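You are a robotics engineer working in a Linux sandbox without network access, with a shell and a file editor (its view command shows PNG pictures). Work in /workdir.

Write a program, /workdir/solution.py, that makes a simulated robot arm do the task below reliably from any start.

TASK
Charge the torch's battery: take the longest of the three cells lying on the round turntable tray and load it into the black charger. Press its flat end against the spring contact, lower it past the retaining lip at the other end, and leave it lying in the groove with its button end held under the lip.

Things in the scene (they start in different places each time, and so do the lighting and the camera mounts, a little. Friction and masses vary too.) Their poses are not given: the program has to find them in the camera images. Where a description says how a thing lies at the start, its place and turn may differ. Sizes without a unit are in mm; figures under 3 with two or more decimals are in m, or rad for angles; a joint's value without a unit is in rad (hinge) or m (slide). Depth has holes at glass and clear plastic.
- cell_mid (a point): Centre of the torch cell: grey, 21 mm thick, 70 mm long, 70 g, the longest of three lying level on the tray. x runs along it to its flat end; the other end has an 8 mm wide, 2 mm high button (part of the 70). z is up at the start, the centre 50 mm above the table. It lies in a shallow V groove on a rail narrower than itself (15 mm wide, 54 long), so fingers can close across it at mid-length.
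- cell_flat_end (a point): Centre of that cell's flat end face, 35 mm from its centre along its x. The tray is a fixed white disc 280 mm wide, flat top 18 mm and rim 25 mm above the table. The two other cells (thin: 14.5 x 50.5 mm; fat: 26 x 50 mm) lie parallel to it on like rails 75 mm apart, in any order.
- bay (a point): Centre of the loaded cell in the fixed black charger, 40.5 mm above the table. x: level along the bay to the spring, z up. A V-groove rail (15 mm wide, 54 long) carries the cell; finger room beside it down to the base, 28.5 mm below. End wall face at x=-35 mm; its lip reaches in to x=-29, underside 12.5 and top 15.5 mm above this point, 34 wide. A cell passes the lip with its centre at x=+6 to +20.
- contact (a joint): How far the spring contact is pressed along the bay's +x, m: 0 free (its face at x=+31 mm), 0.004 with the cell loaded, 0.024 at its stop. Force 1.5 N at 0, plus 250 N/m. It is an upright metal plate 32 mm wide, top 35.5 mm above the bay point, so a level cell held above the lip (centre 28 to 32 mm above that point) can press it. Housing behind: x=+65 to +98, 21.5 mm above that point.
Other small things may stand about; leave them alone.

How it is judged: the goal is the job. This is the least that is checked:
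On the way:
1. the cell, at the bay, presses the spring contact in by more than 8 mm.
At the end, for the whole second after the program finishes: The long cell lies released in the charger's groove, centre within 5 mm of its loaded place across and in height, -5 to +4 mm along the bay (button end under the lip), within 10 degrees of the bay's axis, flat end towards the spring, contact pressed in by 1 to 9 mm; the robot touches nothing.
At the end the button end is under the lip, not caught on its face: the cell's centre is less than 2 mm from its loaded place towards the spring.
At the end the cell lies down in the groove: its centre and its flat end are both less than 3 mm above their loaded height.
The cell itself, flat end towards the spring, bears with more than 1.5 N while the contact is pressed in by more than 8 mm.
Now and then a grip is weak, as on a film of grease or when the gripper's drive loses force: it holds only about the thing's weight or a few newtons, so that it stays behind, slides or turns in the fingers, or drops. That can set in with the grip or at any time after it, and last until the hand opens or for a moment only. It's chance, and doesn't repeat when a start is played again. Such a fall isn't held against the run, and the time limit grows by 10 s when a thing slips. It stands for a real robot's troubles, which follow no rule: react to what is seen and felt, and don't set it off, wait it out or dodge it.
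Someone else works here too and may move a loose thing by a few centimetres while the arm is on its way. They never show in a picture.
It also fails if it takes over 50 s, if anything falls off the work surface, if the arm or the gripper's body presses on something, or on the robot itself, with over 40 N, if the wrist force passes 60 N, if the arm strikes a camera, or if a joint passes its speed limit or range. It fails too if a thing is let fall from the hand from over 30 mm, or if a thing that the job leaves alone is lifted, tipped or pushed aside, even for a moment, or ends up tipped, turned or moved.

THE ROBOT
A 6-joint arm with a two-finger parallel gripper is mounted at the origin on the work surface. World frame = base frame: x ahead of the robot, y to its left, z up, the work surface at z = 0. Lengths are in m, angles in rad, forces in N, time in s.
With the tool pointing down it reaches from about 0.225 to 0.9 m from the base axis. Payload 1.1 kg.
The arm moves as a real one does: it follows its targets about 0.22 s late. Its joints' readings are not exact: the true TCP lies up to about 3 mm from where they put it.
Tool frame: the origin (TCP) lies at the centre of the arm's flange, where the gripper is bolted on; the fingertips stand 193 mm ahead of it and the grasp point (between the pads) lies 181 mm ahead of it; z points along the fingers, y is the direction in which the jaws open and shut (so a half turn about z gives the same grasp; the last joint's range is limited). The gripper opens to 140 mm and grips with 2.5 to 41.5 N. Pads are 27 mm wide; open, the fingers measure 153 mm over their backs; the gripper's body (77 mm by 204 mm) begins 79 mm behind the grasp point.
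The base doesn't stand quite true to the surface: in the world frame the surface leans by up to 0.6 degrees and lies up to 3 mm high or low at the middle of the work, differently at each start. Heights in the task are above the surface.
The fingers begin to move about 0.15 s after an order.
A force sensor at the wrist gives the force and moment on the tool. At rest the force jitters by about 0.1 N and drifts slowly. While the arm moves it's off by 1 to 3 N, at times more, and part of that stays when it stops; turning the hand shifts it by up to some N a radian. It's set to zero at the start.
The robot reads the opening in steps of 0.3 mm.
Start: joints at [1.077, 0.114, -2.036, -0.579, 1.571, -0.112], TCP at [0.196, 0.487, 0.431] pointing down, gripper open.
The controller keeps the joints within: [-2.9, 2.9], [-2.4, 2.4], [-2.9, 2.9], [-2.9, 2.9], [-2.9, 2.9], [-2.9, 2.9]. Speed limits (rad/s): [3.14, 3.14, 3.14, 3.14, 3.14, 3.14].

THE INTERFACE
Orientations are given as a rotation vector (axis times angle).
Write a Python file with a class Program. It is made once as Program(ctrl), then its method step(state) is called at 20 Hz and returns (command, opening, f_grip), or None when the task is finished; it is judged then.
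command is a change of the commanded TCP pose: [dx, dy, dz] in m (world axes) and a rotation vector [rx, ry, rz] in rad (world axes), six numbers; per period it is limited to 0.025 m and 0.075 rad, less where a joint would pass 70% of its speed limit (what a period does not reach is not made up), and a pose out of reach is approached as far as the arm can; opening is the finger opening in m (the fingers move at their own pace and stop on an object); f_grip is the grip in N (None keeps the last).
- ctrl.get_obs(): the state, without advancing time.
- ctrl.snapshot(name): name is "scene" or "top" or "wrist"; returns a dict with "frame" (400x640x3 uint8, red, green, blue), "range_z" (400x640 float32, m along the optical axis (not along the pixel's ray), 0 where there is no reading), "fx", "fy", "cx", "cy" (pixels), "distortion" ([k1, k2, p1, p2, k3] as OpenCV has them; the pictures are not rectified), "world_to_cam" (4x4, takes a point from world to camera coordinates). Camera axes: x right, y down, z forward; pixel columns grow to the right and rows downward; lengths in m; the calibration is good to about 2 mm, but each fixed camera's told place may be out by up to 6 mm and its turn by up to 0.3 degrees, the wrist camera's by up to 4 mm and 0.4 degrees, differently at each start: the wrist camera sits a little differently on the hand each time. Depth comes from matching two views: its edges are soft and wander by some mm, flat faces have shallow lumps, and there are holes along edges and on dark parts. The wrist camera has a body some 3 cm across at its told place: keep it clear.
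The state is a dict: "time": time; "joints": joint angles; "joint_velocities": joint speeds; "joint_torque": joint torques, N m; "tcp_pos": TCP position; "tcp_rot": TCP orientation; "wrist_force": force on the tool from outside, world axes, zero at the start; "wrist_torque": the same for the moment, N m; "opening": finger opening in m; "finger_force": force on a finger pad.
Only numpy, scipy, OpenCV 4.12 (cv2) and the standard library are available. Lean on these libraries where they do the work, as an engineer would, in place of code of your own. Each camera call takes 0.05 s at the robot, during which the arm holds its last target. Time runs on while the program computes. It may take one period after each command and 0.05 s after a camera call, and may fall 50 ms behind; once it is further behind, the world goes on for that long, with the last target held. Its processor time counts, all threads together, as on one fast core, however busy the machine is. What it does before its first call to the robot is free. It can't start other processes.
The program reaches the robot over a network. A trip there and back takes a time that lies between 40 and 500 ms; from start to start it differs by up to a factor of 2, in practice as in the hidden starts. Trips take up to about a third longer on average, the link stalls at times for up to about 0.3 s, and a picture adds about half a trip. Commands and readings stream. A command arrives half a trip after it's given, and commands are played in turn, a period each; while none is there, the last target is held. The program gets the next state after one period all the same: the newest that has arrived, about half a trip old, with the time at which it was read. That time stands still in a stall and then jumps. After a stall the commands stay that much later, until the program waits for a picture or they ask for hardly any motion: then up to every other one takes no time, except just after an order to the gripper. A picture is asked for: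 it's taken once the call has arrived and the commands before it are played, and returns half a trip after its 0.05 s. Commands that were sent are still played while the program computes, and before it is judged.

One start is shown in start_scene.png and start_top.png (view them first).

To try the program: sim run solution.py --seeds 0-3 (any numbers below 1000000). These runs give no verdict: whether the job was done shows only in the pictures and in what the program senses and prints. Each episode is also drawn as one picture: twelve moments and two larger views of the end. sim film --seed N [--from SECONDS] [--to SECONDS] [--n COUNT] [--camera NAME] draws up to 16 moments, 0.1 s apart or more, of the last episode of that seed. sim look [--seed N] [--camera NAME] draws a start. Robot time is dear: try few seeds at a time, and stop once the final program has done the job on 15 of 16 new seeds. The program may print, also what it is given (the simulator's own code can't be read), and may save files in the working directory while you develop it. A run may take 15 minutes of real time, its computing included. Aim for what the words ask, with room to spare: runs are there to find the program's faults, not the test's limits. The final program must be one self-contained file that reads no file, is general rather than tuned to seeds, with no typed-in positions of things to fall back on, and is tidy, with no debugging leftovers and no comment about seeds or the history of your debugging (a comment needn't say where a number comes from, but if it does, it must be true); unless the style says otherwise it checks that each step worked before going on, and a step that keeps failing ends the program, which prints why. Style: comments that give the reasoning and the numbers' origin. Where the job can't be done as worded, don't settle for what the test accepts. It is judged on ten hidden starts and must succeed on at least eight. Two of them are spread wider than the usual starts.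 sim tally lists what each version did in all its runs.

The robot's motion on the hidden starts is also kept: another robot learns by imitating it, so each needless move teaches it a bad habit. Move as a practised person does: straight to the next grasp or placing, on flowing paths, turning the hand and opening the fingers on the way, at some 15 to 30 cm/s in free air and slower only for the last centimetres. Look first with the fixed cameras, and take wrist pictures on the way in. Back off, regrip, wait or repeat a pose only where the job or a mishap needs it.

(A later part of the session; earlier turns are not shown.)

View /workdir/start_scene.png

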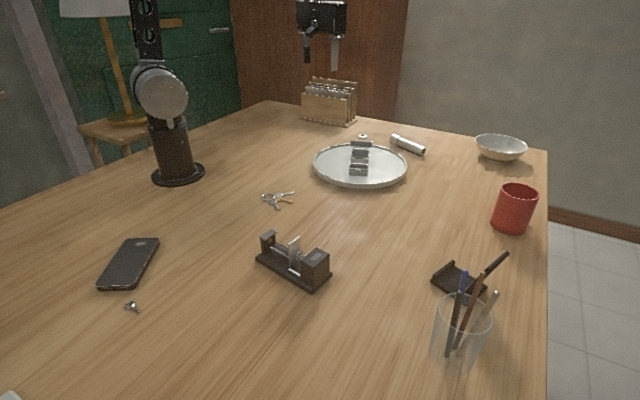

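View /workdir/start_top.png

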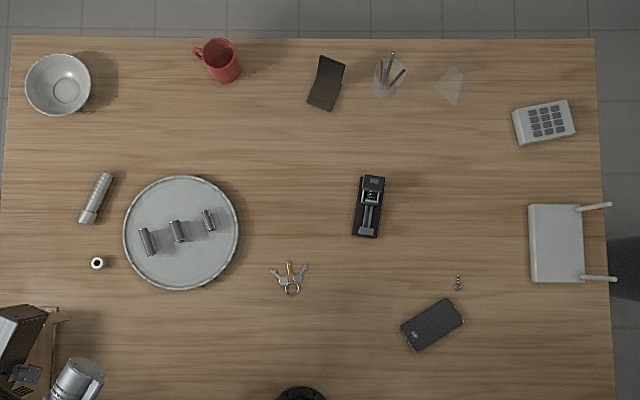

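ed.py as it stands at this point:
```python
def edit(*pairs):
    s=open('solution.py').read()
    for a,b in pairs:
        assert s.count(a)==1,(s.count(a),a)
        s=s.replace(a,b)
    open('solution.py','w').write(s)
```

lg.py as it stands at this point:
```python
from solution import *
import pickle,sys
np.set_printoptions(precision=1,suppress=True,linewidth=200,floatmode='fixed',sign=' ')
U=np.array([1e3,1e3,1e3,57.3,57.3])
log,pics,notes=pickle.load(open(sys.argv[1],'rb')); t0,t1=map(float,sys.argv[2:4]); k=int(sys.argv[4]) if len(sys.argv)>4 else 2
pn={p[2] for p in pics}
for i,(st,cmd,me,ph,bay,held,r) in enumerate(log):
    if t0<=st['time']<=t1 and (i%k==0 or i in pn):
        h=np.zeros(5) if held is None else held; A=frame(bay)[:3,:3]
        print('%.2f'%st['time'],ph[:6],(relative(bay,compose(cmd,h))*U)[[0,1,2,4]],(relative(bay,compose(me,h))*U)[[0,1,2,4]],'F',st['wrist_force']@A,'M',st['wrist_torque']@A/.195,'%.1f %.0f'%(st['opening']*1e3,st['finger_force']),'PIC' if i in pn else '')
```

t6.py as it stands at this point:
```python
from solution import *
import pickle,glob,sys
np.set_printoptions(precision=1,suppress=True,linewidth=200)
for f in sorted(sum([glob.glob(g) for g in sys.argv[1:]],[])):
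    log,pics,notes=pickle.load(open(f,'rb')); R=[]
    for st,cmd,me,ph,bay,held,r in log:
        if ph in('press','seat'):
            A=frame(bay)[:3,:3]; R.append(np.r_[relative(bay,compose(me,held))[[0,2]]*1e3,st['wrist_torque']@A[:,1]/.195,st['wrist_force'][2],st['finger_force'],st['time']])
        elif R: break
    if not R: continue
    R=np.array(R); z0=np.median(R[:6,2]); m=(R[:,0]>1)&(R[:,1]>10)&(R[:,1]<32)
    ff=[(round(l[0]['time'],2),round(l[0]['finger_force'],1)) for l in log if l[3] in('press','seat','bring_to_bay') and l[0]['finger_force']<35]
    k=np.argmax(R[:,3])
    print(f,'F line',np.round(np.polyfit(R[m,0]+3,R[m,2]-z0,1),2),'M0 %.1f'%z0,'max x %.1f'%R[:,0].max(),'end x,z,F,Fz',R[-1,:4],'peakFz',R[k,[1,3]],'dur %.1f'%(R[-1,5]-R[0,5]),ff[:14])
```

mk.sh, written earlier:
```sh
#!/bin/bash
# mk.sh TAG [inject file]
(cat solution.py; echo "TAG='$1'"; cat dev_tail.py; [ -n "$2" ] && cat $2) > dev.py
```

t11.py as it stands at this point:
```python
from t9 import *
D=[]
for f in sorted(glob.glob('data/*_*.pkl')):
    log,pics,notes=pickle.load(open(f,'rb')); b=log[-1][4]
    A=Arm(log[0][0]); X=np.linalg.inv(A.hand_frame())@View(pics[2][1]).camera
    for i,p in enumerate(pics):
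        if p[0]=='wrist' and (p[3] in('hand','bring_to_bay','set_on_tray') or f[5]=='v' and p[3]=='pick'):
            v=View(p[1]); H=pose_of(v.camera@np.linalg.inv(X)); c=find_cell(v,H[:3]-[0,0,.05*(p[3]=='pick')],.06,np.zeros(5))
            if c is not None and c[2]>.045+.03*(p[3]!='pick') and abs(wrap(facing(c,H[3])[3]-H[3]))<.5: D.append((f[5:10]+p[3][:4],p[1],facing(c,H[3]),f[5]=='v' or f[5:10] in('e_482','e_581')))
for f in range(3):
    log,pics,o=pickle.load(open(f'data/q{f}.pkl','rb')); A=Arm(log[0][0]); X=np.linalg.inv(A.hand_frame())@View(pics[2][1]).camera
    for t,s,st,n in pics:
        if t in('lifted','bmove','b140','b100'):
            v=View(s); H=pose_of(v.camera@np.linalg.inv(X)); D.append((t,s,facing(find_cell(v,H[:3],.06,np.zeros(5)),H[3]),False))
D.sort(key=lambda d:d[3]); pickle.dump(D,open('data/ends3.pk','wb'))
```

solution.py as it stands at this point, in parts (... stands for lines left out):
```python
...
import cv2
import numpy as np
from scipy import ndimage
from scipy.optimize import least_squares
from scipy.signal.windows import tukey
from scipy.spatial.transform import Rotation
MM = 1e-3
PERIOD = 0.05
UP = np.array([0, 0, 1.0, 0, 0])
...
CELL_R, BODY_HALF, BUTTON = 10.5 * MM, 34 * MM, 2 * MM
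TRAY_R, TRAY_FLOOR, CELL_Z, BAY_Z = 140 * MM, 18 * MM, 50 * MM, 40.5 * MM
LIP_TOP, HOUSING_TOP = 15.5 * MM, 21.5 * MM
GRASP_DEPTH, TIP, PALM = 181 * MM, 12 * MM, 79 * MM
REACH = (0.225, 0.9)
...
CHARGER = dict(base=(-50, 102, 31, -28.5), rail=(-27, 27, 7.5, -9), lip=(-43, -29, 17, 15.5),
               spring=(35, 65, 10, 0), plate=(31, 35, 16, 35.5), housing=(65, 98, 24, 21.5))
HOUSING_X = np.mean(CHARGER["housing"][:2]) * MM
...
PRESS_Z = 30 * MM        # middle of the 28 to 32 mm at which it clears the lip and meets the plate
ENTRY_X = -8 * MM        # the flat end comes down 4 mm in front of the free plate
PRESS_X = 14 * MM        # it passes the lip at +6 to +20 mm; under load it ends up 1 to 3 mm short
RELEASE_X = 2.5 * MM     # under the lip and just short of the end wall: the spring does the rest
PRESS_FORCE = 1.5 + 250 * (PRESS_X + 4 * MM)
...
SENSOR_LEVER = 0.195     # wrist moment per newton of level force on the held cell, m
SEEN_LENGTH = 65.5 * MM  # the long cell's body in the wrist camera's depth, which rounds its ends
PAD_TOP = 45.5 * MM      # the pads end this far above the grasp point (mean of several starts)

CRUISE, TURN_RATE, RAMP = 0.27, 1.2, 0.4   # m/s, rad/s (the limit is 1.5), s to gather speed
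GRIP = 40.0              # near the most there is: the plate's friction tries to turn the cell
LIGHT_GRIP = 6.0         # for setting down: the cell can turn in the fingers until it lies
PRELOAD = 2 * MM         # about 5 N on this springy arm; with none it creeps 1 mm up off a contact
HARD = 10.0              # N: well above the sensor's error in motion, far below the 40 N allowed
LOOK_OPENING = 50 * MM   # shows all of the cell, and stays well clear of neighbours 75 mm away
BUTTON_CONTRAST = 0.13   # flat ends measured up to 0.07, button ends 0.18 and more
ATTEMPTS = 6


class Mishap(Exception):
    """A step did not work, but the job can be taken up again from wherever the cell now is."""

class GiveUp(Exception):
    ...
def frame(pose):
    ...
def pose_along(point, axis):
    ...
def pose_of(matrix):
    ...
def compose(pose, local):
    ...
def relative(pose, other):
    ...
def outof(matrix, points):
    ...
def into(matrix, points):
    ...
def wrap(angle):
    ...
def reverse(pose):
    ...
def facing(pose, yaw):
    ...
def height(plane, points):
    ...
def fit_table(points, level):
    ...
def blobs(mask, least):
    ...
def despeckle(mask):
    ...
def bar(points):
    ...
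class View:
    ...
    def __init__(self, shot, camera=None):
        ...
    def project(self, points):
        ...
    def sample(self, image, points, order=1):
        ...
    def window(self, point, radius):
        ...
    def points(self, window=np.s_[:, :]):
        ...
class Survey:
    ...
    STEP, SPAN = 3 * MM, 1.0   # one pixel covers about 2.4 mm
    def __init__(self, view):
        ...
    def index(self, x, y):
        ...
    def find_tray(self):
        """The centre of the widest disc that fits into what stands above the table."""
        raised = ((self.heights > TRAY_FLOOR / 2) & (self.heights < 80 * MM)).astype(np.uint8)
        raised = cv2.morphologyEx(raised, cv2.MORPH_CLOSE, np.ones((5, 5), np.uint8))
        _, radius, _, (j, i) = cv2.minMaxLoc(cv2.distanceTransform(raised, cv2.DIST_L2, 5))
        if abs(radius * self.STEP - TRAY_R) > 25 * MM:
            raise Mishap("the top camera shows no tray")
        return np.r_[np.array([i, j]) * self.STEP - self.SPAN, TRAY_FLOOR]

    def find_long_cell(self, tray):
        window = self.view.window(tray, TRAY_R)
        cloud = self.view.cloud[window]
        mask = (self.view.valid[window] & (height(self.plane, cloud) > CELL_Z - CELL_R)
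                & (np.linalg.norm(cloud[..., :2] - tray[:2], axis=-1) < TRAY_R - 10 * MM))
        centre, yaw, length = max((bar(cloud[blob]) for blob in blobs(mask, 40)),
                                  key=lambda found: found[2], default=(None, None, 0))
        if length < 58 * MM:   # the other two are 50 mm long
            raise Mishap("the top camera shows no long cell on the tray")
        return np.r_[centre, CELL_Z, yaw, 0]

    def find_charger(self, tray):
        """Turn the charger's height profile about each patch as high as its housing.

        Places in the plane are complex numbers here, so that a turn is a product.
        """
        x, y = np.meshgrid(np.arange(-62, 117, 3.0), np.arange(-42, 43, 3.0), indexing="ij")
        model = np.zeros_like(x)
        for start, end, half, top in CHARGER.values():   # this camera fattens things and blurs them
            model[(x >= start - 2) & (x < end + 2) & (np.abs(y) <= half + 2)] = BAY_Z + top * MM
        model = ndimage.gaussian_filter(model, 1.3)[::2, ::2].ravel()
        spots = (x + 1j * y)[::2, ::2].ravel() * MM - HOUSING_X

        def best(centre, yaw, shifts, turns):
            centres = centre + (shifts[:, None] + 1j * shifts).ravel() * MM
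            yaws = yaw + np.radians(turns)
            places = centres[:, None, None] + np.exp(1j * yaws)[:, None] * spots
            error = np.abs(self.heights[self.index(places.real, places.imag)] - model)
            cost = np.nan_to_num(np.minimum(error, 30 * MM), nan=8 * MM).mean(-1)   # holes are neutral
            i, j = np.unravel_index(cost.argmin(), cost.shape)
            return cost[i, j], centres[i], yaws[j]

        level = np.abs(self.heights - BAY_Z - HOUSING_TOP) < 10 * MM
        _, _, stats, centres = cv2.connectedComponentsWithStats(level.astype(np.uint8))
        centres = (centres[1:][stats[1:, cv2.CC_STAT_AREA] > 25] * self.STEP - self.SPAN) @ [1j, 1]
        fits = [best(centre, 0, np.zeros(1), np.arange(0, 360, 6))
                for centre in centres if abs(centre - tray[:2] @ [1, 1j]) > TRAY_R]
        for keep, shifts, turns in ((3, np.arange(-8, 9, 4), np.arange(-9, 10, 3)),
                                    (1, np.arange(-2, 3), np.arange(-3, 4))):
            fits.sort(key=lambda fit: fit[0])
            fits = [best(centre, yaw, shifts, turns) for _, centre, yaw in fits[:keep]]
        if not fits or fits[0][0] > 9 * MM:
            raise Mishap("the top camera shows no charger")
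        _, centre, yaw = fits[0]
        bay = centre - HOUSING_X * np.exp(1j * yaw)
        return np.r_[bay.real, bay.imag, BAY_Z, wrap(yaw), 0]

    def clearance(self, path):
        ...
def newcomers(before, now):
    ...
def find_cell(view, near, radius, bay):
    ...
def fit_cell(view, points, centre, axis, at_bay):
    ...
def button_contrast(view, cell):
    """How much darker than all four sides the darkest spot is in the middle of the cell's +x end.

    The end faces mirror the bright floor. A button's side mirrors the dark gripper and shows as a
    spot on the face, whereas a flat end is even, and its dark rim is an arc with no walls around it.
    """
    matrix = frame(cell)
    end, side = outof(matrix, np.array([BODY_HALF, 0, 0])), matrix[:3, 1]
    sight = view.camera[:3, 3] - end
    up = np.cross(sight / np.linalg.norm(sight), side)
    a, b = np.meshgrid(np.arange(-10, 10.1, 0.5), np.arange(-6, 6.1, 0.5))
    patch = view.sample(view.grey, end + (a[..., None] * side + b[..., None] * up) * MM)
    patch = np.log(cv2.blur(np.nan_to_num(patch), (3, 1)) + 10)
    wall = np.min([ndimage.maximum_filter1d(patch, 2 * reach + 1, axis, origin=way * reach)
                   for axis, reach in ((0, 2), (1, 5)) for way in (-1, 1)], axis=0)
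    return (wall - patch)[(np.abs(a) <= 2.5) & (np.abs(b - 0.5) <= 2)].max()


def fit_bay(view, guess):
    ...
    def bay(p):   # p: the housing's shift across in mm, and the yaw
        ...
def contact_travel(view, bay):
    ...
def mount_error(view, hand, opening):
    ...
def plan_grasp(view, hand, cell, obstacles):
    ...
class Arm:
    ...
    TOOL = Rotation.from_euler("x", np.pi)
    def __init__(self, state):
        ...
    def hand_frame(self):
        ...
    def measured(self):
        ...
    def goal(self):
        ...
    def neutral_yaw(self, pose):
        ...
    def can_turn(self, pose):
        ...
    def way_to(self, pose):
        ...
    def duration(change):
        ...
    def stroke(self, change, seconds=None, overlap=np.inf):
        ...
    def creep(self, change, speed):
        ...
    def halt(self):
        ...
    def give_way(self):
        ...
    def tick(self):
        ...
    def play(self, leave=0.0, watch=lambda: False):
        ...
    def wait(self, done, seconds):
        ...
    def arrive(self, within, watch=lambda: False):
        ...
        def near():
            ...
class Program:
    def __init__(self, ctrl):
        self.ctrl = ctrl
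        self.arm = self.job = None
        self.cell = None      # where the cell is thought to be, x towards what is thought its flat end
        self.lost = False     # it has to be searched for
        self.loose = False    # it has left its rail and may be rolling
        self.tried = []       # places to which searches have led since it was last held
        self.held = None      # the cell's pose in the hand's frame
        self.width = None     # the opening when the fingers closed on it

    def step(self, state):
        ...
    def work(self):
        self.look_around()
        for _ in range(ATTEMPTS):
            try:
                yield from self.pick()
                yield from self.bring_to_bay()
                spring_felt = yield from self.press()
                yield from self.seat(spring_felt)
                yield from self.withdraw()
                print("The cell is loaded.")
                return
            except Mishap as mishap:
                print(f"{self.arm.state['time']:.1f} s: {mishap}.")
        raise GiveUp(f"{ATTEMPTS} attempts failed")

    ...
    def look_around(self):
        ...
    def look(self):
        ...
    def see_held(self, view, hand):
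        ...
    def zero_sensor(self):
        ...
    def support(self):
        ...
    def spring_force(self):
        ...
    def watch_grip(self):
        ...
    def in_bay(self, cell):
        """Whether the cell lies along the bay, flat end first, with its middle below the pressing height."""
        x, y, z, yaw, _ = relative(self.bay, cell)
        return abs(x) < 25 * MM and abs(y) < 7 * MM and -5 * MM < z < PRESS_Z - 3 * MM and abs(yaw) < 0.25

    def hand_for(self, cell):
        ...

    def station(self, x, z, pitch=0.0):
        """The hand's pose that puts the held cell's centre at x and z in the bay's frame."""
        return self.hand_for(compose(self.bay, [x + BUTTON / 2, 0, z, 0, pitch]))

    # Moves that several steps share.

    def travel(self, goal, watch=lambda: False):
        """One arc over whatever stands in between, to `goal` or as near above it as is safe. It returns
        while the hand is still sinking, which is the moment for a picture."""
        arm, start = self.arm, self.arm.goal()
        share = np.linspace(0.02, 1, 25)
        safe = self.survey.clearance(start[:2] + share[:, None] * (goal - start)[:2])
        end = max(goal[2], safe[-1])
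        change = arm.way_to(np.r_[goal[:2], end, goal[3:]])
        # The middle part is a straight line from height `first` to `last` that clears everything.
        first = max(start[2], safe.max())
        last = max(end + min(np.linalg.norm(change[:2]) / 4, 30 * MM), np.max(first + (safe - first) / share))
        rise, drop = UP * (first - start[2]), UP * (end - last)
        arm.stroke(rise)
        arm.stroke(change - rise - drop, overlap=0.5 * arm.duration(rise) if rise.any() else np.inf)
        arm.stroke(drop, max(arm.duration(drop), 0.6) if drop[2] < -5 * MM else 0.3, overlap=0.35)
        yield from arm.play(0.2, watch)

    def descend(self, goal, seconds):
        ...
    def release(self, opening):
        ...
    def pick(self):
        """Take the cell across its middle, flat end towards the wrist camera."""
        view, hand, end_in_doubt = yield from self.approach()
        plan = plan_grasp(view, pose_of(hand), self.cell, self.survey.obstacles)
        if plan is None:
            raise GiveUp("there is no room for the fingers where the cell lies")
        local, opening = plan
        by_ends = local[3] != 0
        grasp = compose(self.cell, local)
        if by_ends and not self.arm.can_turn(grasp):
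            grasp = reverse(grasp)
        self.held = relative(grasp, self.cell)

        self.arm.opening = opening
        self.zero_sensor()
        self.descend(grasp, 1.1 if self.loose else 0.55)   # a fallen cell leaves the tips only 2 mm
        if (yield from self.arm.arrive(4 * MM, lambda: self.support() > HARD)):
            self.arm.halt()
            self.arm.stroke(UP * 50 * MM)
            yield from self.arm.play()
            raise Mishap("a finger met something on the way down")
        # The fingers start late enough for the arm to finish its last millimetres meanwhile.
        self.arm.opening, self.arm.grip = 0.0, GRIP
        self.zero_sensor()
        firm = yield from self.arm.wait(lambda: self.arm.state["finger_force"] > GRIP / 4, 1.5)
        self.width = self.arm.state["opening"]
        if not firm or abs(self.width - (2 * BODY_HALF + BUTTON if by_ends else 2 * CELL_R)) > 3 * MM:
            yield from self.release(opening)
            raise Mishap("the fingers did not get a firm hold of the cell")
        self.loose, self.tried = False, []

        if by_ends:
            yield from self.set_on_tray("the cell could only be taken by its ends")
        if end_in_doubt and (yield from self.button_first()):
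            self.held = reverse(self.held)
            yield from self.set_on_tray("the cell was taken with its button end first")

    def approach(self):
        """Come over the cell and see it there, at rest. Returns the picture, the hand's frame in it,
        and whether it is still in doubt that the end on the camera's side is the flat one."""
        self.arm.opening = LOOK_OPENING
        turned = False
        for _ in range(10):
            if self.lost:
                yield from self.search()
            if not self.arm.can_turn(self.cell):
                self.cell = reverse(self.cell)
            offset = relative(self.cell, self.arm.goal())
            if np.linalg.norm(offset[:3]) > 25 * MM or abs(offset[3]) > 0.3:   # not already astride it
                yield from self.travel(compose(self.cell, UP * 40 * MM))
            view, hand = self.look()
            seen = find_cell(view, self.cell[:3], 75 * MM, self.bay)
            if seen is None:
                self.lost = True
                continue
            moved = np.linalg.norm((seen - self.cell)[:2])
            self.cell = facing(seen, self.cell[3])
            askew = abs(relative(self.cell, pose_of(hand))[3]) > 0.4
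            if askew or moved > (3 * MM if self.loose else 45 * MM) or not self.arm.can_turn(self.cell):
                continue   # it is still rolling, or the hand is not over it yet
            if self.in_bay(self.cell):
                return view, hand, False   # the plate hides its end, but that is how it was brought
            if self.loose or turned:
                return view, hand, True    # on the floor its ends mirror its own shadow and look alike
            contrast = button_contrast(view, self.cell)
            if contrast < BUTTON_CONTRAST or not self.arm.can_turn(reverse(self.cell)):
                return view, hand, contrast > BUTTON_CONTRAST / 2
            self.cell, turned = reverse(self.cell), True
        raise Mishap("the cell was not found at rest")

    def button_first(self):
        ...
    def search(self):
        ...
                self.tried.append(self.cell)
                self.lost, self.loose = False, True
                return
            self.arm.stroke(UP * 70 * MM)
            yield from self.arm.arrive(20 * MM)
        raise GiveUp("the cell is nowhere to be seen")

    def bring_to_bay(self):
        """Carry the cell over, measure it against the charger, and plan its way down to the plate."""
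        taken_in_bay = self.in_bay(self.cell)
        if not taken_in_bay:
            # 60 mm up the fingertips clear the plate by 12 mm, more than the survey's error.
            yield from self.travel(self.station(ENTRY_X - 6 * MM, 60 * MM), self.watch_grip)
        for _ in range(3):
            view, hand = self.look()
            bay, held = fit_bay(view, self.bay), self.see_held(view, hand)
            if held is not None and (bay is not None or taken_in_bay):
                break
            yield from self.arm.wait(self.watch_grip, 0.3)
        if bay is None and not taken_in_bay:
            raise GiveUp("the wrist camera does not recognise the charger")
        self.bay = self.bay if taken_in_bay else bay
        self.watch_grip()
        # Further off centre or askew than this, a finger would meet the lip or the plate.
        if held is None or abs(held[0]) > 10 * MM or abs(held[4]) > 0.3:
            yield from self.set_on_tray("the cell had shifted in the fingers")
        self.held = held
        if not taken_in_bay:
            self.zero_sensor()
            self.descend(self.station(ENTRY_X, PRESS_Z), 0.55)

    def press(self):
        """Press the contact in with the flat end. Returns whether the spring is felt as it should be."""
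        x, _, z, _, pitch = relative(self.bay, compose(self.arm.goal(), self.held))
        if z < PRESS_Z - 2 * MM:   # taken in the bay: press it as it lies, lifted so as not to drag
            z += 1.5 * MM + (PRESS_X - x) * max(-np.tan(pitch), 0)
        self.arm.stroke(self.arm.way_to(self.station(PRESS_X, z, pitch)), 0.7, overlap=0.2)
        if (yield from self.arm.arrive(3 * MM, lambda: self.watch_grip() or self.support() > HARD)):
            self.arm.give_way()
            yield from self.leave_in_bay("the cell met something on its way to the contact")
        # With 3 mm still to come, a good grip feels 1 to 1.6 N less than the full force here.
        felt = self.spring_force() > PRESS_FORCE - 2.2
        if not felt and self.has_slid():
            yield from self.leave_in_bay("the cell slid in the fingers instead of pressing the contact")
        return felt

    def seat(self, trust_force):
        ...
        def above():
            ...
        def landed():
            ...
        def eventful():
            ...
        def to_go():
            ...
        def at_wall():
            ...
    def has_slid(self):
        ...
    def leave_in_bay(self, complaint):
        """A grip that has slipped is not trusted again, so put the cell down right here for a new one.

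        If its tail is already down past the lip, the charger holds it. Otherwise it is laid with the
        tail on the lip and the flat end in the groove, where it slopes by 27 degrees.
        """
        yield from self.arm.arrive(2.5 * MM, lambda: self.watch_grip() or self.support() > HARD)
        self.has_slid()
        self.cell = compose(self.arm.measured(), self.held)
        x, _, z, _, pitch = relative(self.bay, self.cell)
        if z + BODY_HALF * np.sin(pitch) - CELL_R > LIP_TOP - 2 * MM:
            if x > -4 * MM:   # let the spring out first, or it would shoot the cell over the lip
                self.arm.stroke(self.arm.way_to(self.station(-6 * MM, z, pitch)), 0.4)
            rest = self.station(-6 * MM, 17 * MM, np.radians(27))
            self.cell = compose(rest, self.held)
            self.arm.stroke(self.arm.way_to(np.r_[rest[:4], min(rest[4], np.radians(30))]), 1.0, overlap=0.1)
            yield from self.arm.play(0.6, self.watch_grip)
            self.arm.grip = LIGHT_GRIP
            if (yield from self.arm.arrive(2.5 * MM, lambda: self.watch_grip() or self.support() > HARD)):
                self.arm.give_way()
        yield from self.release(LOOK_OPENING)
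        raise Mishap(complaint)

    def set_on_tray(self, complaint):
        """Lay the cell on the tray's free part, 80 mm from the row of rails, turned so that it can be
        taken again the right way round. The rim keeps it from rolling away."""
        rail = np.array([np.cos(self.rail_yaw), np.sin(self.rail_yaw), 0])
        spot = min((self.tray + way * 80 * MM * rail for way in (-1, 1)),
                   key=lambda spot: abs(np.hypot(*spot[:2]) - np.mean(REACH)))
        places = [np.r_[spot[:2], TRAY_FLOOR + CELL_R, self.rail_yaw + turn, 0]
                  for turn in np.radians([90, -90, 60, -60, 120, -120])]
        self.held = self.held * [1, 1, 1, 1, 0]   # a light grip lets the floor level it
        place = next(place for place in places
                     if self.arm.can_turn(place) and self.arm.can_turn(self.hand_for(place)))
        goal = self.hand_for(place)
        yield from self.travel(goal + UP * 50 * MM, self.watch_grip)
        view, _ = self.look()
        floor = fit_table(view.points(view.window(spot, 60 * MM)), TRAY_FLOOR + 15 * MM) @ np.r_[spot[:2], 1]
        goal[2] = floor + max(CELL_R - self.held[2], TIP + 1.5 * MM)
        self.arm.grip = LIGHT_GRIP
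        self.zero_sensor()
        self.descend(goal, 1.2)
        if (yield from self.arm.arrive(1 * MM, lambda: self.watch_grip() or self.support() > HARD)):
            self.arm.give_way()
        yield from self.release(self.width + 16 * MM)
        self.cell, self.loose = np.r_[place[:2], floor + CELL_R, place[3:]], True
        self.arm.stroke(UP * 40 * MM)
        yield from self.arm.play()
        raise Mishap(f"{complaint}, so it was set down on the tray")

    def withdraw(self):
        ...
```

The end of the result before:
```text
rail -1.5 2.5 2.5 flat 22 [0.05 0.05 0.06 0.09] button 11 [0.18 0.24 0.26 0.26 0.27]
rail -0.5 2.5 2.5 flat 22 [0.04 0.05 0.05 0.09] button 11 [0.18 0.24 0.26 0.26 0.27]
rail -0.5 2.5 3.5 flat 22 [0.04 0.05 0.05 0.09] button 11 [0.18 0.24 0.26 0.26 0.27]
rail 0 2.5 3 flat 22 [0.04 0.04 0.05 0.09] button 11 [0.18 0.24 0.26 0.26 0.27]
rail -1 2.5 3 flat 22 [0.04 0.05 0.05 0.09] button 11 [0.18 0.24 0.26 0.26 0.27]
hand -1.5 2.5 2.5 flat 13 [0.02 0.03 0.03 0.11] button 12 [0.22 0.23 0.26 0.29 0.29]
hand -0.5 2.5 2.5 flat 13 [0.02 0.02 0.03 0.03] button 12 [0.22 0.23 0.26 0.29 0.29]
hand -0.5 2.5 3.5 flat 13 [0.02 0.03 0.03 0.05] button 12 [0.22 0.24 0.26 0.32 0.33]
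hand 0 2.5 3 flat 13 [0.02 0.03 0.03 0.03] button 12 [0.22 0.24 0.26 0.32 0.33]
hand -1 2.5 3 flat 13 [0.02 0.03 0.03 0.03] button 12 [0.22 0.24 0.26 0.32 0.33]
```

```bash
cd /workdir; python3 - <<'E'
s=open('solution.py').read()
a=s.index("    def bring_to_bay(self):"); b=s.index("    def press(self):")
s=s[:a]+'''    def bring_to_bay(self):
        """Carry the cell over, measure it against the charger, and plan its way down to the plate."""
        carried = not self.in_bay(self.cell)
        if carried:   # 60 mm up the fingertips clear the plate by 12 mm, more than the survey's error
            yield from self.travel(self.station(ENTRY_X - 6 * MM, 60 * MM), self.watch_grip)
        for _ in range(3):
            view, hand = self.look()
            bay, held = fit_bay(view, self.bay) if carried else self.bay, self.see_held(view, hand)
            if bay is not None and held is not None:
                break
            yield from self.arm.wait(self.watch_grip, 0.3)
        if bay is None:
            raise GiveUp("the wrist camera does not recognise the charger")
        self.bay, self.bay_measured = bay, True
        # Further off centre or askew than this, a finger would meet the lip or the plate.
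        if held is None or abs(held[0]) > 10 * MM or abs(held[4]) > 0.3:
            self.held = self.held if held is None else held
            yield from self.set_on_tray("the cell had shifted in the fingers", dangling=45 * MM)
        self.held = held
        if carried:
            self.zero_sensor()
            self.descend(self.station(ENTRY_X, PRESS_Z), 0.55)

'''+s[b:]
open('solution.py','w').write(s)
from ed import edit
edit(
("(np.abs(a) <= 2.5) & (np.abs(b - 0.5) <= 2)","(np.abs(a) <= 3) & (np.abs(b - 1) <= 1.5)"),
("BUTTON_CONTRAST = 0.13   # flat ends measured up to 0.07, button ends 0.18 and more","FLAT_CONTRAST, BUTTON_CONTRAST = 0.10, 0.14   # flat ends measured up to 0.09, buttons from 0.18"),
("contrast > BUTTON_CONTRAST / 2","contrast > FLAT_CONTRAST"),
("        self.lost = False ","        self.bay_measured = False   # by the wrist camera\n        self.lost = False "),
("        return abs(x) < 25 * MM and abs(y) < 7 * MM and -5 * MM < z < PRESS_Z - 3 * MM and abs(yaw) < 0.25",
 "        return (self.bay_measured and abs(x) < 25 * MM and abs(y) < 7 * MM and abs(yaw) < 0.25\n                and -5 * MM < z < PRESS_Z - 3 * MM)"),
("def travel(self, goal, watch=lambda: False):","def travel(self, goal, watch=lambda: False, dangling=0.0):"),
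("share[:, None] * (goal - start)[:2])\n","share[:, None] * (goal - start)[:2]) + dangling\n"),
("def set_on_tray(self, complaint):","def set_on_tray(self, complaint, dangling=0.0):"),
("goal + UP * 50 * MM, self.watch_grip)","goal + UP * 50 * MM, self.watch_grip, dangling)"),
("TRAY_FLOOR + 15 * MM) @","TRAY_FLOOR) @"),
("self.descend(goal, 1.2)","self.descend(goal, 1.8 if dangling else 1.0)"),
("self.arm.arrive(1 * MM, lambda","self.arm.arrive(2.5 * MM, lambda"),
("> GRIP / 4, 1.5)","> GRIP / 4, 2.0)"),
("CELL_R > LIP_TOP - 2 * MM","CELL_R > LIP_TOP - 3 * MM"),
("            self.cell = facing(seen, self.cell[3])\n            askew","            self.cell = facing(seen, self.cell[3])\n            self.loose |= seen[2] < CELL_Z - 12 * MM and not self.in_bay(self.cell)   # off its rail\n            askew"),
)
E
./mk.sh s i_slide.py; sim run dev.py --seeds 12,25 | grep -v mount
cat > i_stay.py <<'E'
def inject(s,r):
    if s.count.get('bring_to_bay')==1 and s.phase=='bring_to_bay' and s.arm.measured()[2]<s.cell[2]+.02: return r[0],0.023,r[2]
    return r
Program.inject=inject
E
./mk.sh y i_stay.py; sim run dev.py --seeds 26 | grep -v mount
(cat i_drop.py; echo FRAC=0.97) > i.py; ./mk.sh g i.py; sim run dev.py --seeds 27,28 | grep -v mount
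```

```text
seed 12: ran (17.1 s)
  peaks (forces smoothed over 0.04 s; joint_speed as a share of its limit): {'wrist_N': 11.41, 'joint_speed': 0.36}
  printed:
    0.00 pick held None cell [439.5 -27.6  50.   12.2  -0. ] bay [514.4 303.5  40.5 -17.    0. ]
        find_cell [442.1 -29.7  52.6  14.5   0. ]
        button_contrast 0.037
        plan_grasp (array([0., 0., 0., 0., 0.]), 0.049)
    4.30 bring_to_bay held [ 0.  0.  0.  0. -0.]
        fit_bay [511.  300.7  42.  -16.8  -0.3]
        find_cell [499.6 294.4 122.1 -16.   -0.4]
    6.30 press held [-1.1 -0.2 -1.4 -0.  -0.2]
        find_cell [511.9 300.6  68.1 -16.9  -0.5]
    7.58 leave_in_bay held [-13.9  -0.2  -6.7  -0.   -0.2]
        find_cell [512.2 300.4  68.  -16.7  -0.4]
    10.6 s: the cell slid in the fingers instead of pressing the contact.
    10.56 pick held [-13.9  -0.2  -6.7  -0.   -0.2] cell [506.2 302.2  59.  -16.8  26.7] bay [511.  300.7  42.  -16.8  -0.3]
        find_cell [509.5 301.8  55.  -18.9  26.9]
        plan_grasp (array([0., 0., 0., 0., 0.]), 0.049)
    11.75 bring_to_bay held [-0.  0. -0. -0.  0.]
        find_cell [508.5 302.   55.5 -19.9  26.7]
    11.75 press held [-1.1 -0.4 -1.6 -0.  -0. ]
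    12.79 seat held [-1.1 -0.4 -1.6 -0.  -0. ]
    14.74 withdraw held [-1.1 -0.4 -1.6 -0.  -0. ]
        find_cell [510.4 300.7  42.2 -16.2  -0.4]
        contact_travel 5.4
    The cell is loaded.
    final cell in bay [-0.6 -0.2  0.1  0.6 -0.1]
    /workdir/data/s_457_-102.pkl
seed 25: ran (16.37 s)
  peaks (forces smoothed over 0.04 s; joint_speed as a share of its limit): {'wrist_N': 6.88, 'joint_speed': 0.35}
  printed:
    0.00 pick held None cell [504.2 164.2  50.   -8.8  -0. ] bay [ 594.  -319.9   40.5   12.     0. ]
        find_cell [509.7 166.   51.4  -1.    0.2]
        button_contrast 0.014
        plan_grasp (array([0., 0., 0., 0., 0.]), 0.049)
    3.96 bring_to_bay held [ 0.  0.  0. -0.  0.]
        fit_bay [ 594.  -312.8   42.6   14.     0.1]
        find_cell [ 580.4 -310.9  122.6   10.7   -0.4]
    6.52 press held [ 0.4 -0.6 -1.1 -0.  -0.2]
        find_cell [ 594.9 -312.6   68.4   14.4    0.2]
    7.80 leave_in_bay held [-12.5  -0.5  -6.3   0.    0. ]
        find_cell [ 595.2 -312.5   68.2   14.6    0.2]
    9.9 s: the cell slid in the fingers instead of pressing the contact.
    9.91 pick held [-12.5  -0.5  -6.3   0.    0. ] cell [ 589.2 -314.    59.6   14.    27.1] bay [ 594.  -312.8   42.6   14.     0.1]
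        find_cell [ 592.6 -313.7   56.3   14.1   27.3]
        plan_grasp (array([0., 0., 0., 0., 0.]), 0.049)
    11.05 bring_to_bay held [ 0.  0. -0.  0.  0.]
        find_cell [ 592.9 -314.1   56.3   13.4   27.1]
    11.05 press held [-0.1 -0.6 -0.8 -0.  -0. ]
    12.04 seat held [-0.1 -0.6 -0.8 -0.  -0. ]
    13.95 withdraw held [-0.1 -0.6 -0.8 -0.  -0. ]
        find_cell [ 593.6 -313.2   43.    13.7   -0.6]
        contact_travel 5.4
    The cell is loaded.
    final cell in bay [-0.4 -0.3  0.4 -0.3 -0.7]
    /workdir/data/s_503_88.pkl
seed 12 drawn, picture: /workdir/pics/film_44_12.png
seed 25 drawn, picture: /workdir/pics/film_44_25.png
2 run
seed 26: ran (15.97 s)
  peaks (forces smoothed over 0.04 s; joint_speed as a share of its limit): {'wrist_N': 11.39, 'joint_speed': 0.16}
  printed:
    0.00 pick held None cell [490.3 253.   50.   29.1  -0. ] bay [577.1 -69.4  40.5 -17.    0. ]
        find_cell [490.  252.6  48.8  32.3   0.4]
        button_contrast 0.002
        plan_grasp (array([0., 0., 0., 0., 0.]), 0.049)
    3.50 bring_to_bay held [-0. -0.  0. -0. -0.]
    4.3 s: the cell slipped out of the fingers.
    4.30 pick held [-0. -0.  0. -0. -0.] cell [497.3 228.4 100.4  28.5   0.1] bay [577.1 -69.4  40.5 -17.    0. ]
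    4.30 search held [-0. -0.  0. -0. -0.]
        find_cell [489.7 252.6  49.   31.5   0.2]
        find_cell [491.2 253.1  48.8  31.4   0.1]
        plan_grasp (array([0., 0., 0., 0., 0.]), 0.049)
        find_cell [490.3 252.3  76.9  31.2   0.3]
        button_contrast 0.041
    7.83 bring_to_bay held [-0.  0.  0. -0. -0.]
        fit_bay [577.  -66.9  39.9 -14.4   0.1]
        find_cell [561.6 -54.4 121.9 -15.8  -0.1]
    9.61 press held [ 0.  -0.4 -1.1 -0.   0. ]
    10.93 seat held [ 0.  -0.4 -1.1 -0.   0. ]
    13.63 withdraw held [ 0.  -0.4 -1.1 -0.   0. ]
        find_cell [576.8 -66.7  40.  -14.7   0. ]
        contact_travel 5.2
    The cell is loaded.
    final cell in bay [-0.2  0.2  0.1 -0.3 -0.1]
    /workdir/data/y_527_191.pkl
seed 26 drawn, picture: /workdir/pics/film_45_26.png
1 run
seed 27: ran (17.89 s)
  peaks (forces smoothed over 0.04 s; joint_speed as a share of its limit): {'wrist_N': 14.16, 'joint_speed': 0.41}
  printed:
    0.00 pick held None cell [ 578.9 -145.7   50.   -11.1   -0. ] bay [539.4 276.9  40.5 -15.    0. ]
        find_cell [ 576.7 -139.9   53.3  -18.4   -0.2]
        button_contrast 0.018
        plan_grasp (array([0., 0., 0., 0., 0.]), 0.049)
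    5.12 bring_to_bay held [-0.  0.  0.  0. -0.]
        fit_bay [533.8 277.2  45.9 -12.4  -0.4]
        find_cell [528.7 272.7  62.6 -11.7  20.3]
    7.6 s: the cell slipped out of the fingers.
    7.58 pick held [-0.  0.  0.  0. -0.] cell [527.  276.9 114.2 -14.9  -0.1] bay [539.4 276.9  40.5 -15.    0. ]
    7.58 search held [-0.  0.  0.  0. -0.]
        find_cell [530.3 279.3  60.3 -14.8  26.8]
        find_cell [532.7 278.4  59.3 -15.7  26.5]
        plan_grasp (array([0., 0., 0., 0., 0.]), 0.035)
        find_cell [531.4 277.8  79.3 -15.8  26.4]
        button_contrast 0.008
    11.26 bring_to_bay held [ 0.  0. -0. -0. -0.]
        fit_bay [534.9 277.6  45.9 -12.8  -0.4]
        find_cell [530.9 279.  104.8 -15.7  13.2]
    12.03 press held [-0.4 -0.5 -1.4 -0.  -0.2]
    13.44 seat held [-0.4 -0.5 -1.4 -0.  -0.2]
    15.44 withdraw held [-0.4 -0.5 -1.4 -0.  -0.2]
        find_cell [533.5 277.4  46.1 -12.8  -0.5]
        contact_travel 4.3
    The cell is loaded.
    final cell in bay [-1.4 -0.5  0.2  0.  -0.1]
    /workdir/data/g_605_-75.pkl
seed 28: ran (19.77 s)
  peaks (forces smoothed over 0.04 s; joint_speed as a share of its limit): {'wrist_N': 10.39, 'joint_speed': 0.34}
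  printed:
    0.00 pick held None cell [585.3 158.8  50.    0.7  -0. ] bay [ 607.6 -113.3   40.5   21.     0. ]
        find_cell [590.  155.7  54.7   2.8  -0.9]
        button_contrast 0.043
        plan_grasp (array([0., 0., 0., 0., 0.]), 0.049)
    4.00 bring_to_bay held [ 0.  0.  0. -0.  0.]
        fit_bay [ 610.9 -115.    44.9   21.6   -0.8]
        find_cell [ 596.6 -110.1   89.9   20.5   -1.5]
    5.65 press held [ -1.3  -3.7 -34.9   0.   -1.1]
    5.9 s: the cell slipped out of the fingers.
    5.87 pick held [ -1.3  -3.7 -34.9   0.   -1.1] cell [ 596.7 -119.7   78.4   20.7   -1.3] bay [ 610.9 -115.    44.9   21.6   -0.8]
    5.87 search held [ -1.3  -3.7 -34.9   0.   -1.1]
        find_cell [ 605.3 -207.7   14.2  121.3    0.1]
        find_cell None
    8.03 search held [ -1.3  -3.7 -34.9   0.   -1.1]
        find_cell None
        newcomers []
        newcomers [array([ 630.3, -187.3,   73.9,  110.4,    0. ]), array([ 575.2, -225.4,   36.7,  120. ,    0. ])]
        find_cell [ 572.2 -226.3   14.6  119.5    0.1]
        find_cell [ 571.1 -224.7   14.5  119.7    0.1]
        plan_grasp (array([0. , 0. , 4.9, 0. , 0. ]), 0.049)
        find_cell [ 570.7 -225.8   69.4  119.9    0.6]
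        button_contrast 0.02
    12.35 bring_to_bay held [-0.  -0.  -4.9  0.  -0. ]
        fit_bay [ 610.6 -115.4   44.9   21.6   -0.8]
        find_cell [ 598.8 -124.6  121.5   18.7   -1.6]
    14.12 press held [ 0.6 -0.7 -9.4  0.  -0.6]
    15.43 seat held [ 0.6 -0.7 -9.4  0.  -0.6]
    17.43 withdraw held [ 0.6 -0.7 -9.4  0.  -0.6]
        find_cell [ 610.2 -115.7   44.9   21.9   -0.8]
        contact_travel 4.9
    The cell is loaded.
    final cell in bay [-0.5 -0.2  0.   0.3 -0. ]
    /workdir/data/g_581_236.pkl
seed 27 drawn, picture: /workdir/pics/film_47_27.png
seed 28 drawn, picture: /workdir/pics/film_47_28.png
2 run
```

```bash
cd /workdir; python3 lg.py data/y_527_191.pkl 11.7 13.9 2; echo; python3 lg.py data/s_457_-102.pkl 8.8 15 4; python3 t6.py 'data/[defgy]_*.pkl' | cut -c1-170
```

```bash
cd /workdir; cat > t17.py <<'E'
import re,pickle,glob,numpy as np
src=open('solution.py').read()
src=src.replace("        if length < 58 * MM:","        self.L=sorted(round(bar(cloud[b])[2]*1e3) for b in blobs(mask,40))\n        if length < 58 * MM:")
src=src.replace("            fits.sort(key=lambda fit: fit[0])\n","            fits.sort(key=lambda fit: fit[0])\n            if keep==1: self.C=[round(float(f[0])*1e3,1) for f in fits if abs(f[1]-fits[0][1])>.03][:1]\n")
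src=src.replace("        if not fits or fits[0][0]","        self.c=fits[0][0]; self.area=stats[1:,4][np.argmin(np.abs((cv2.connectedComponentsWithStats(level.astype(np.uint8))[3][1:]*self.STEP-self.SPAN)@[1j,1]-fits[0][1]))]\n        if not fits or fits[0][0]")
src=src.replace("        if abs(radius * self.STEP","        self.r=radius*3\n        if abs(radius * self.STEP")
exec(src); seen=set()
for f in sorted(glob.glob('data/*_*.pkl')):
    if f[6:] in seen: continue
    seen.add(f[6:]); log,pics,notes=pickle.load(open(f,'rb'))
    S=Survey(View(pics[0][1])); t=S.find_tray(); S.find_long_cell(t); S.find_charger(t); print(f,'r %.0f'%S.r,S.L,'cost %.1f'%(S.c*1e3),S.C,S.area)
E
python3 t17.py
```

```text
11.73 seat [15.0 -0.0 -0.5 -0.0] [ 15.2   0.2  10.3   0.0] F [-5.0  0.5  0.3] M [-0.0  5.4 -0.1] 20.4 40 
11.83 seat [15.0 -0.0 -1.1 -0.0] [ 15.1   0.2   5.7   0.0] F [-5.3  0.3  0.9] M [ 0.1  5.3 -0.2] 20.4 40 
11.93 seat [15.0 -0.0 -1.7 -0.0] [ 15.1   0.2   2.4   0.1] F [-5.5  0.1  0.3] M [ 0.1  5.3 -0.1] 20.4 40 
12.03 seat [15.0 -0.0 -2.3 -0.0] [ 15.0   0.2   0.7   0.1] F [-5.3  0.1  0.3] M [ 0.0  5.4 -0.2] 20.4 40 
12.13 seat [14.8 -0.0 -2.3 -0.0] [15.4  0.1 -0.0 -0.0] F [-7.2 -1.7  4.4] M [-1.5  7.2  0.1] 20.4 40 
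12.23 seat [13.0 -0.0 -2.0 -0.0] [15.8  0.0 -0.1 -0.1] F [-7.8 -2.1  7.0] M [-2.1  8.0 -0.0] 20.4 40 
12.33 seat [ 9.3 -0.0 -2.0 -0.0] [16.1  0.0 -0.1 -0.2] F [-8.2 -1.9  7.6] M [-2.2  8.5 -0.0] 20.4 40 
12.43 seat [ 5.5  0.0 -2.0 -0.0] [16.0  0.0 -0.1 -0.3] F [-4.7 -1.9  5.3] M [-2.0  5.0  0.0] 20.4 40 
12.53 seat [ 3.7  0.0 -2.0 -0.0] [14.9 -0.0 -0.1 -0.4] F [-2.6 -1.4  5.4] M [-1.3  3.6 -0.1] 20.4 40 
12.63 seat [ 3.5  0.0 -2.0 -0.0] [12.0  0.0 -0.1 -0.4] F [-3.1 -0.7  4.7] M [-0.4  3.1 -0.1] 20.4 40 
12.73 seat [ 3.5  0.0 -2.0 -0.0] [ 8.9  0.0 -0.1 -0.4] F [-2.4  0.2  5.4] M [ 0.2  2.4 -0.1] 20.4 40 
12.83 seat [ 3.5  0.0 -2.0 -0.0] [ 7.1  0.0 -0.1 -0.4] F [-1.7  0.5  5.1] M [ 0.6  1.9  0.0] 20.4 40 
12.93 seat [ 3.5  0.0 -2.0 -0.0] [ 6.4  0.0 -0.1 -0.4] F [-1.5  0.8  5.0] M [ 0.7  1.7 -0.1] 20.4 40 
13.03 seat [ 3.5  0.0 -2.0 -0.0] [ 6.2  0.0 -0.1 -0.4] F [-1.1  0.6  5.2] M [ 0.7  1.6 -0.0] 20.4 40 
13.13 seat [ 3.5  0.0 -2.0 -0.0] [ 6.1  0.0 -0.1 -0.4] F [-1.1  0.4  5.0] M [ 0.8  1.6  0.0] 20.4 40 
13.22 seat [ 3.5  0.0 -2.0 -0.0] [ 6.1  0.0 -0.1 -0.4] F [-1.2 -0.0  4.8] M [ 0.2  1.5 -0.1] 20.4 40 
13.33 seat [ 3.5  0.0 -2.0 -0.0] [ 6.1  0.1 -0.1 -0.4] F [-1.3  0.1  5.3] M [ 0.2  1.5 -0.0] 20.4 40 
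13.43 seat [ 3.5  0.0 -2.0 -0.0] [ 6.1  0.1 -0.1 -0.4] F [-1.1  0.1  5.5] M [ 0.3  1.3 -0.1] 20.4 40 
13.53 seat [ 3.5  0.0 -2.0 -0.0] [ 6.1  0.1 -0.1 -0.4] F [-1.1  0.1  5.5] M [ 0.3  1.3 -0.1] 20.4 40 
13.63 withdr [ 3.5  0.0 -2.0 -0.0] [ 6.1  0.1 -0.1 -0.4] F [-1.2 -0.1  5.3] M [ 0.2  1.3 -0.1] 20.4 40 
13.72 withdr [ 3.5  0.0 -2.0 -0.0] [ 6.1  0.1 -0.1 -0.4] F [-1.2 -0.1  5.5] M [ 0.2  1.4 -0.1] 20.4 40 
13.82 withdr [ 3.5  0.0 -2.0 -0.0] [ 6.1  0.1 -0.1 -0.4] F [-0.9  0.1  5.3] M [ 0.2  1.3 -0.1] 20.4 40 

8.91 leave_ [-5.2 -0.0 18.1 23.6] [-5.9  0.7 23.3 10.4] F [-0.4 -0.0 -0.0] M [-0.2 -1.0  0.1] 20.9 2 
9.11 leave_ [-5.0 -0.0 17.0 26.9] [-5.5  0.6 20.4 18.6] F [ 0.1  0.1 -0.8] M [-0.1 -1.7  0.0] 20.9 2 
9.31 leave_ [-5.0 -0.0 17.0 27.0] [-4.8  0.9 19.0 24.5] F [-1.6 -0.3  4.2] M [-1.0  1.0  0.2] 20.9 4 
9.51 leave_ [-5.0 -0.0 17.0 27.0] [-4.6  1.2 19.2 26.3] F [-2.2 -0.6  5.7] M [-0.8  1.6  0.1] 20.9 5 
9.71 leave_ [-5.0 -0.0 17.0 27.0] [-4.8  1.2 19.2 26.7] F [-2.2 -0.3  5.2] M [-0.8  1.4  0.1] 20.9 4 
9.91 leave_ [-5.0 -0.0 17.0 27.0] [-4.8  1.2 19.2 26.7] F [-2.1 -0.4  5.3] M [-0.9  1.4  0.1] 20.9 4 
10.11 leave_ [-5.0 -0.0 17.0 27.0] [-4.9  1.2 19.2 26.7] F [-2.3 -0.5  5.6] M [-0.9  1.5  0.2] 20.9 4 
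10.31 leave_ [-5.0 -0.0 17.0 27.0] [-4.9  1.2 19.2 26.7] F [-2.1 -0.5  5.6] M [-1.0  1.4  0.2] 20.9 8 
10.51 leave_ [-5.0 -0.0 17.0 27.0] [-5.1  1.3 18.9 26.8] F [-2.3  1.3  1.3] M [ 0.8  0.0 -0.5] 32.6 1 
10.56 pick [ 10.1   0.3  16.6  27.2] [ 10.6   1.0  18.0  26.9] F [-0.2  0.3  0.5] M [-0.1 -1.8  0.0] 42.3 0 PIC
10.85 pick [  4.3   0.5  17.2  27.2] [ 10.9   0.2  17.3  27.0] F [-0.1  0.0  0.4] M [-0.1 -1.9  0.0] 50.0 0 
11.05 pick [-1.2  0.7 14.0 27.3] [ 9.2 -0.0 16.9 27.1] F [ 0.3  0.4  0.1] M [-0.0 -1.9  0.2] 49.0 0 
11.25 pick [-1.7  0.7 13.0 27.3] [ 2.7 -0.1 16.4 27.1] F [-0.5  0.1  0.3] M [-0.1 -1.7  0.1] 49.0 0 
11.45 pick [-1.7  0.7 13.0 27.3] [-0.5  0.6 14.7 27.1] F [-0.2  0.2  0.3] M [-0.1 -1.8  0.1] 49.0 0 
11.65 pick [-1.7  0.7 13.0 27.3] [-0.9  0.9 14.4 27.1] F [-0.1  0.3  0.4] M [-0.2 -1.8  0.0] 37.2 0 
11.75 press [-3.4  0.3 12.1 27.2] [-2.7  0.6 13.5 27.0] F [-0.0  0.1  0.6] M [-0.2 -2.0  0.2] 20.4 40 PIC
11.99 press [-2.1  0.3 12.2 27.2] [-2.7  0.6 13.4 27.0] F [ 0.1 -0.1  2.1] M [-0.5 -1.2  0.3] 20.4 40 
12.19 press [  5.8   0.2  12.9  27.2] [-2.6  0.6 13.2 27.0] F [-0.8 -0.9  4.1] M [-1.3  0.4  0.5] 20.4 40 
12.39 press [ 13.6   0.0  13.5  27.2] [-0.3  0.6 13.0 27.2] F [-4.4 -2.8  6.0] M [-3.0  4.1  1.3] 20.4 40 
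12.59 press [15.0 -0.0 13.6 27.2] [  6.9   0.6  12.6  27.3] F [-4.8  0.9  0.3] M [-0.3  1.7  0.2] 20.4 40 
12.79 seat [15.0 -0.0 13.6 27.1] [ 12.2   0.2  13.0  27.3] F [-5.7  0.7 -1.5] M [ 0.1  2.3  0.1] 20.4 40 
12.99 seat [ 15.0   0.0  11.6  23.2] [ 13.6   0.0  13.4  27.2] F [-5.7  0.9 -1.6] M [ 0.3  2.7  0.1] 20.4 40 
13.19 seat [ 15.0   0.0   6.8  13.6] [15.3 -0.0 12.8 26.4] F [-5.6  1.2 -0.4] M [ 0.9  3.5 -0.1] 20.4 40 
13.39 seat [ 15.0   0.0   2.0   4.0] [16.1 -0.1  9.8 21.1] F [-6.4  1.5 -0.5] M [ 0.8  4.3 -0.1] 20.4 40 
13.59 seat [15.0  0.0 -0.5  0.1] [15.6 -0.1  4.5 12.1] F [-5.6  1.2 -1.2] M [ 0.5  4.8  0.0] 20.4 40 
13.79 seat [15.0  0.0 -1.7 -0.0] [14.9 -0.3  1.0  4.0] F [-6.8 -0.9  0.3] M [-0.9  5.8  0.1] 20.4 40 
13.99 seat [11.3  0.0 -1.3 -0.0] [15.4 -0.4  0.3  0.7] F [-8.1 -3.4  5.6] M [-4.0  8.0  0.2] 20.4 40 
14.19 seat [ 4.3  0.0 -1.3 -0.0] [15.8 -0.5  0.2 -0.0] F [-5.9 -2.9  4.6] M [-3.3  6.1  0.3] 20.4 40 
14.39 seat [ 3.5 -0.0 -1.3 -0.0] [12.7 -0.4  0.2 -0.3] F [-3.2 -3.0  5.0] M [-3.4  3.7  0.5] 20.4 40 
14.59 seat [ 3.5 -0.0 -1.3 -0.0] [ 7.0 -0.3  0.3 -0.3] F [-2.1 -3.6  5.2] M [-4.3  2.4  0.3] 20.4 40 
14.79 withdr [ 3.5 -0.0 -1.3 -0.0] [ 5.8 -0.3  0.3 -0.3] F [-1.6 -3.8  5.5] M [-4.5  1.9  0.3] 20.4 40 
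14.99 withdr [ 3.5 -0.0 -1.3 -0.0] [ 5.5 -0.0  0.2 -0.3] F [-0.2 -0.0 -0.2] M [-0.2  0.0  0.0] 24.0 0 
data/d_527_-295.pkl F line [0.2 1.7] M0 0.0 max x 16.5 end x,z,F,Fz [6.1 0.4 1.8 5.3] peakFz [ 0.7 10.6] dur 3.2 [(7.47, 0.0), (7.53, 0.0), (7.58, 0.0), (7.62, 0.0), (7.6
data/d_548_-168.pkl F line [0.2 1.6] M0 0.1 max x 16.2 end x,z,F,Fz [6.1 0.3 2.2 4. ] peakFz [0.2 6.7] dur 3.3 [(5.04, 31.4), (6.34, 0.0), (6.39, 0.0), (6.44, 0.0), (6.49
data/d_554_260.pkl F line [0.2 1.5] M0 0.1 max x 16.2 end x,z,F,Fz [6.3 0.2 2.4 5.1] peakFz [0.1 8.7] dur 3.3 [(5.34, 0.0), (5.39, 0.0), (5.44, 0.0), (5.49, 0.0), (5.54, 
data/d_566_181.pkl F line [0.2 1.5] M0 -0.1 max x 16.2 end x,z,F,Fz [6.7 0.4 2.1 5.3] peakFz [0.3 9.7] dur 3.9 [(4.94, 12.6), (4.99, 6.4), (5.34, 0.0), (5.39, 0.0), (5.44
data/e_482_-339.pkl F line [0.2 2. ] M0 0.0 max x 16.1 end x,z,F,Fz [6.3 0.7 2.6 3.6] peakFz [0.7 7.9] dur 3.2 []
data/e_581_-183.pkl F line [0.2 1.5] M0 -0.1 max x 16.3 end x,z,F,Fz [6.  0.1 2.2 4.8] peakFz [0.2 8.1] dur 3.3 []
data/e_641_-54.pkl F line [0.2 1.4] M0 -0.0 max x 16.4 end x,z,F,Fz [6.2 0.2 2.  3.2] peakFz [0.7 5.7] dur 3.2 []
data/e_673_260.pkl F line [0.2 1.4] M0 -0.1 max x 16.1 end x,z,F,Fz [6.6 0.3 1.3 5. ] peakFz [0.2 9.6] dur 4.0 [(21.5, 30.9)]
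data/f_437_-280.pkl F line [0.2 1.4] M0 -0.0 max x 16.0 end x,z,F,Fz [6.3 0.5 1.5 5.3] peakFz [1.2 8.8] dur 3.2 [(5.92, 13.5), (5.97, 0.0), (6.02, 0.0), (6.07, 0.0), (6.1
data/f_509_175.pkl F line [0.2 1.5] M0 -0.1 max x 16.4 end x,z,F,Fz [6.3 0.4 1.6 5.1] peakFz [ 0.3 10. ] dur 3.3 [(4.29, 5.5), (4.34, 5.0), (4.54, 0.0), (4.59, 0.0), (4.6
Traceback (most recent call last):
  File "/workdir/t6.py", line 14, in <module>
    print(f,'F line',np.round(np.polyfit(R[m,0]+3,R[m,2]-z0,1),2),'M0 %.1f'%z0,'max x %.1f'%R[:,0].max(),'end x,z,F,Fz',R[-1,:4],'peakFz',R[k,[1,3]],'dur %.1f'%(R[-1,5]-R[0,5]),ff[:14])
                              ~~~~~~~~~~^^^^^^^^^^^^^^^^^^^^^^
TypeError: expected non-empty vector for x
```

```text
data/a_503_104.pkl r 138 [45, 51, 66] cost 5.0 [10.5] 64
data/a_563_-124.pkl r 139 [47, 49, 71] cost 5.4 [10.4] 96
data/a_641_74.pkl r 137 [49, 52, 67] cost 4.9 [8.8] 103
data/b_419_-154.pkl r 138 [46, 50, 68] cost 5.3 [] 119
data/b_538_278.pkl r 138 [44, 50, 71] cost 5.1 [9.7] 106
data/b_544_-274.pkl r 137 [50, 51, 72] cost 4.5 [10.4] 87
data/b_584_254.pkl r 138 [49, 57, 64] cost 5.2 [11.0] 98
data/b_587_-235.pkl r 138 [47, 48, 64] cost 5.3 [10.8] 128
data/b_626_82.pkl r 137 [43, 55, 68] cost 5.2 [9.9] 87
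data/d_527_-295.pkl r 137 [39, 53, 62] cost 5.2 [8.2] 84
data/d_548_-168.pkl r 138 [51, 53, 66] cost 4.7 [11.3] 93
data/d_554_260.pkl r 138 [46, 51, 69] cost 4.7 [8.9] 97
data/d_566_181.pkl r 138 [42, 46, 69] cost 4.5 [8.4] 100
data/e_482_-339.pkl r 137 [48, 54, 74] cost 5.0 [10.2] 111
data/e_581_-183.pkl r 137 [42, 52, 70] cost 5.0 [9.2] 90
data/e_641_-54.pkl r 137 [47, 50, 65] cost 5.6 [10.0] 109
data/e_673_260.pkl r 139 [45, 51, 63] cost 5.5 [11.4] 76
data/f_437_-280.pkl r 138 [41, 47, 61] cost 5.3 [10.1] 74
data/f_509_175.pkl r 138 [43, 51, 71] cost 4.3 [11.5] 80
data/g_581_236.pkl r 136 [49, 53, 67] cost 4.9 [10.2] 108
data/g_605_-75.pkl r 138 [51, 53, 66] cost 5.8 [11.6] 61
data/s_457_-102.pkl r 138 [47, 48, 65] cost 5.2 [10.3] 84
data/s_482_-213.pkl r 135 [47, 51, 62] cost 4.4 [10.6] 78
data/s_503_88.pkl r 139 [45, 45, 66] cost 5.8 [10.5] 110
data/v_476_-93.pkl r 137 [43, 48, 68] cost 5.6 [10.8] 79
data/w_503_236.pkl r 135 [46, 55, 65] cost 5.1 [10.1] 102
data/w_548_88.pkl r 138 [44, 45, 70] cost 4.7 [10.4] 112
data/y_527_191.pkl r 137 [47, 51, 68] cost 5.1 [10.2] 76
```

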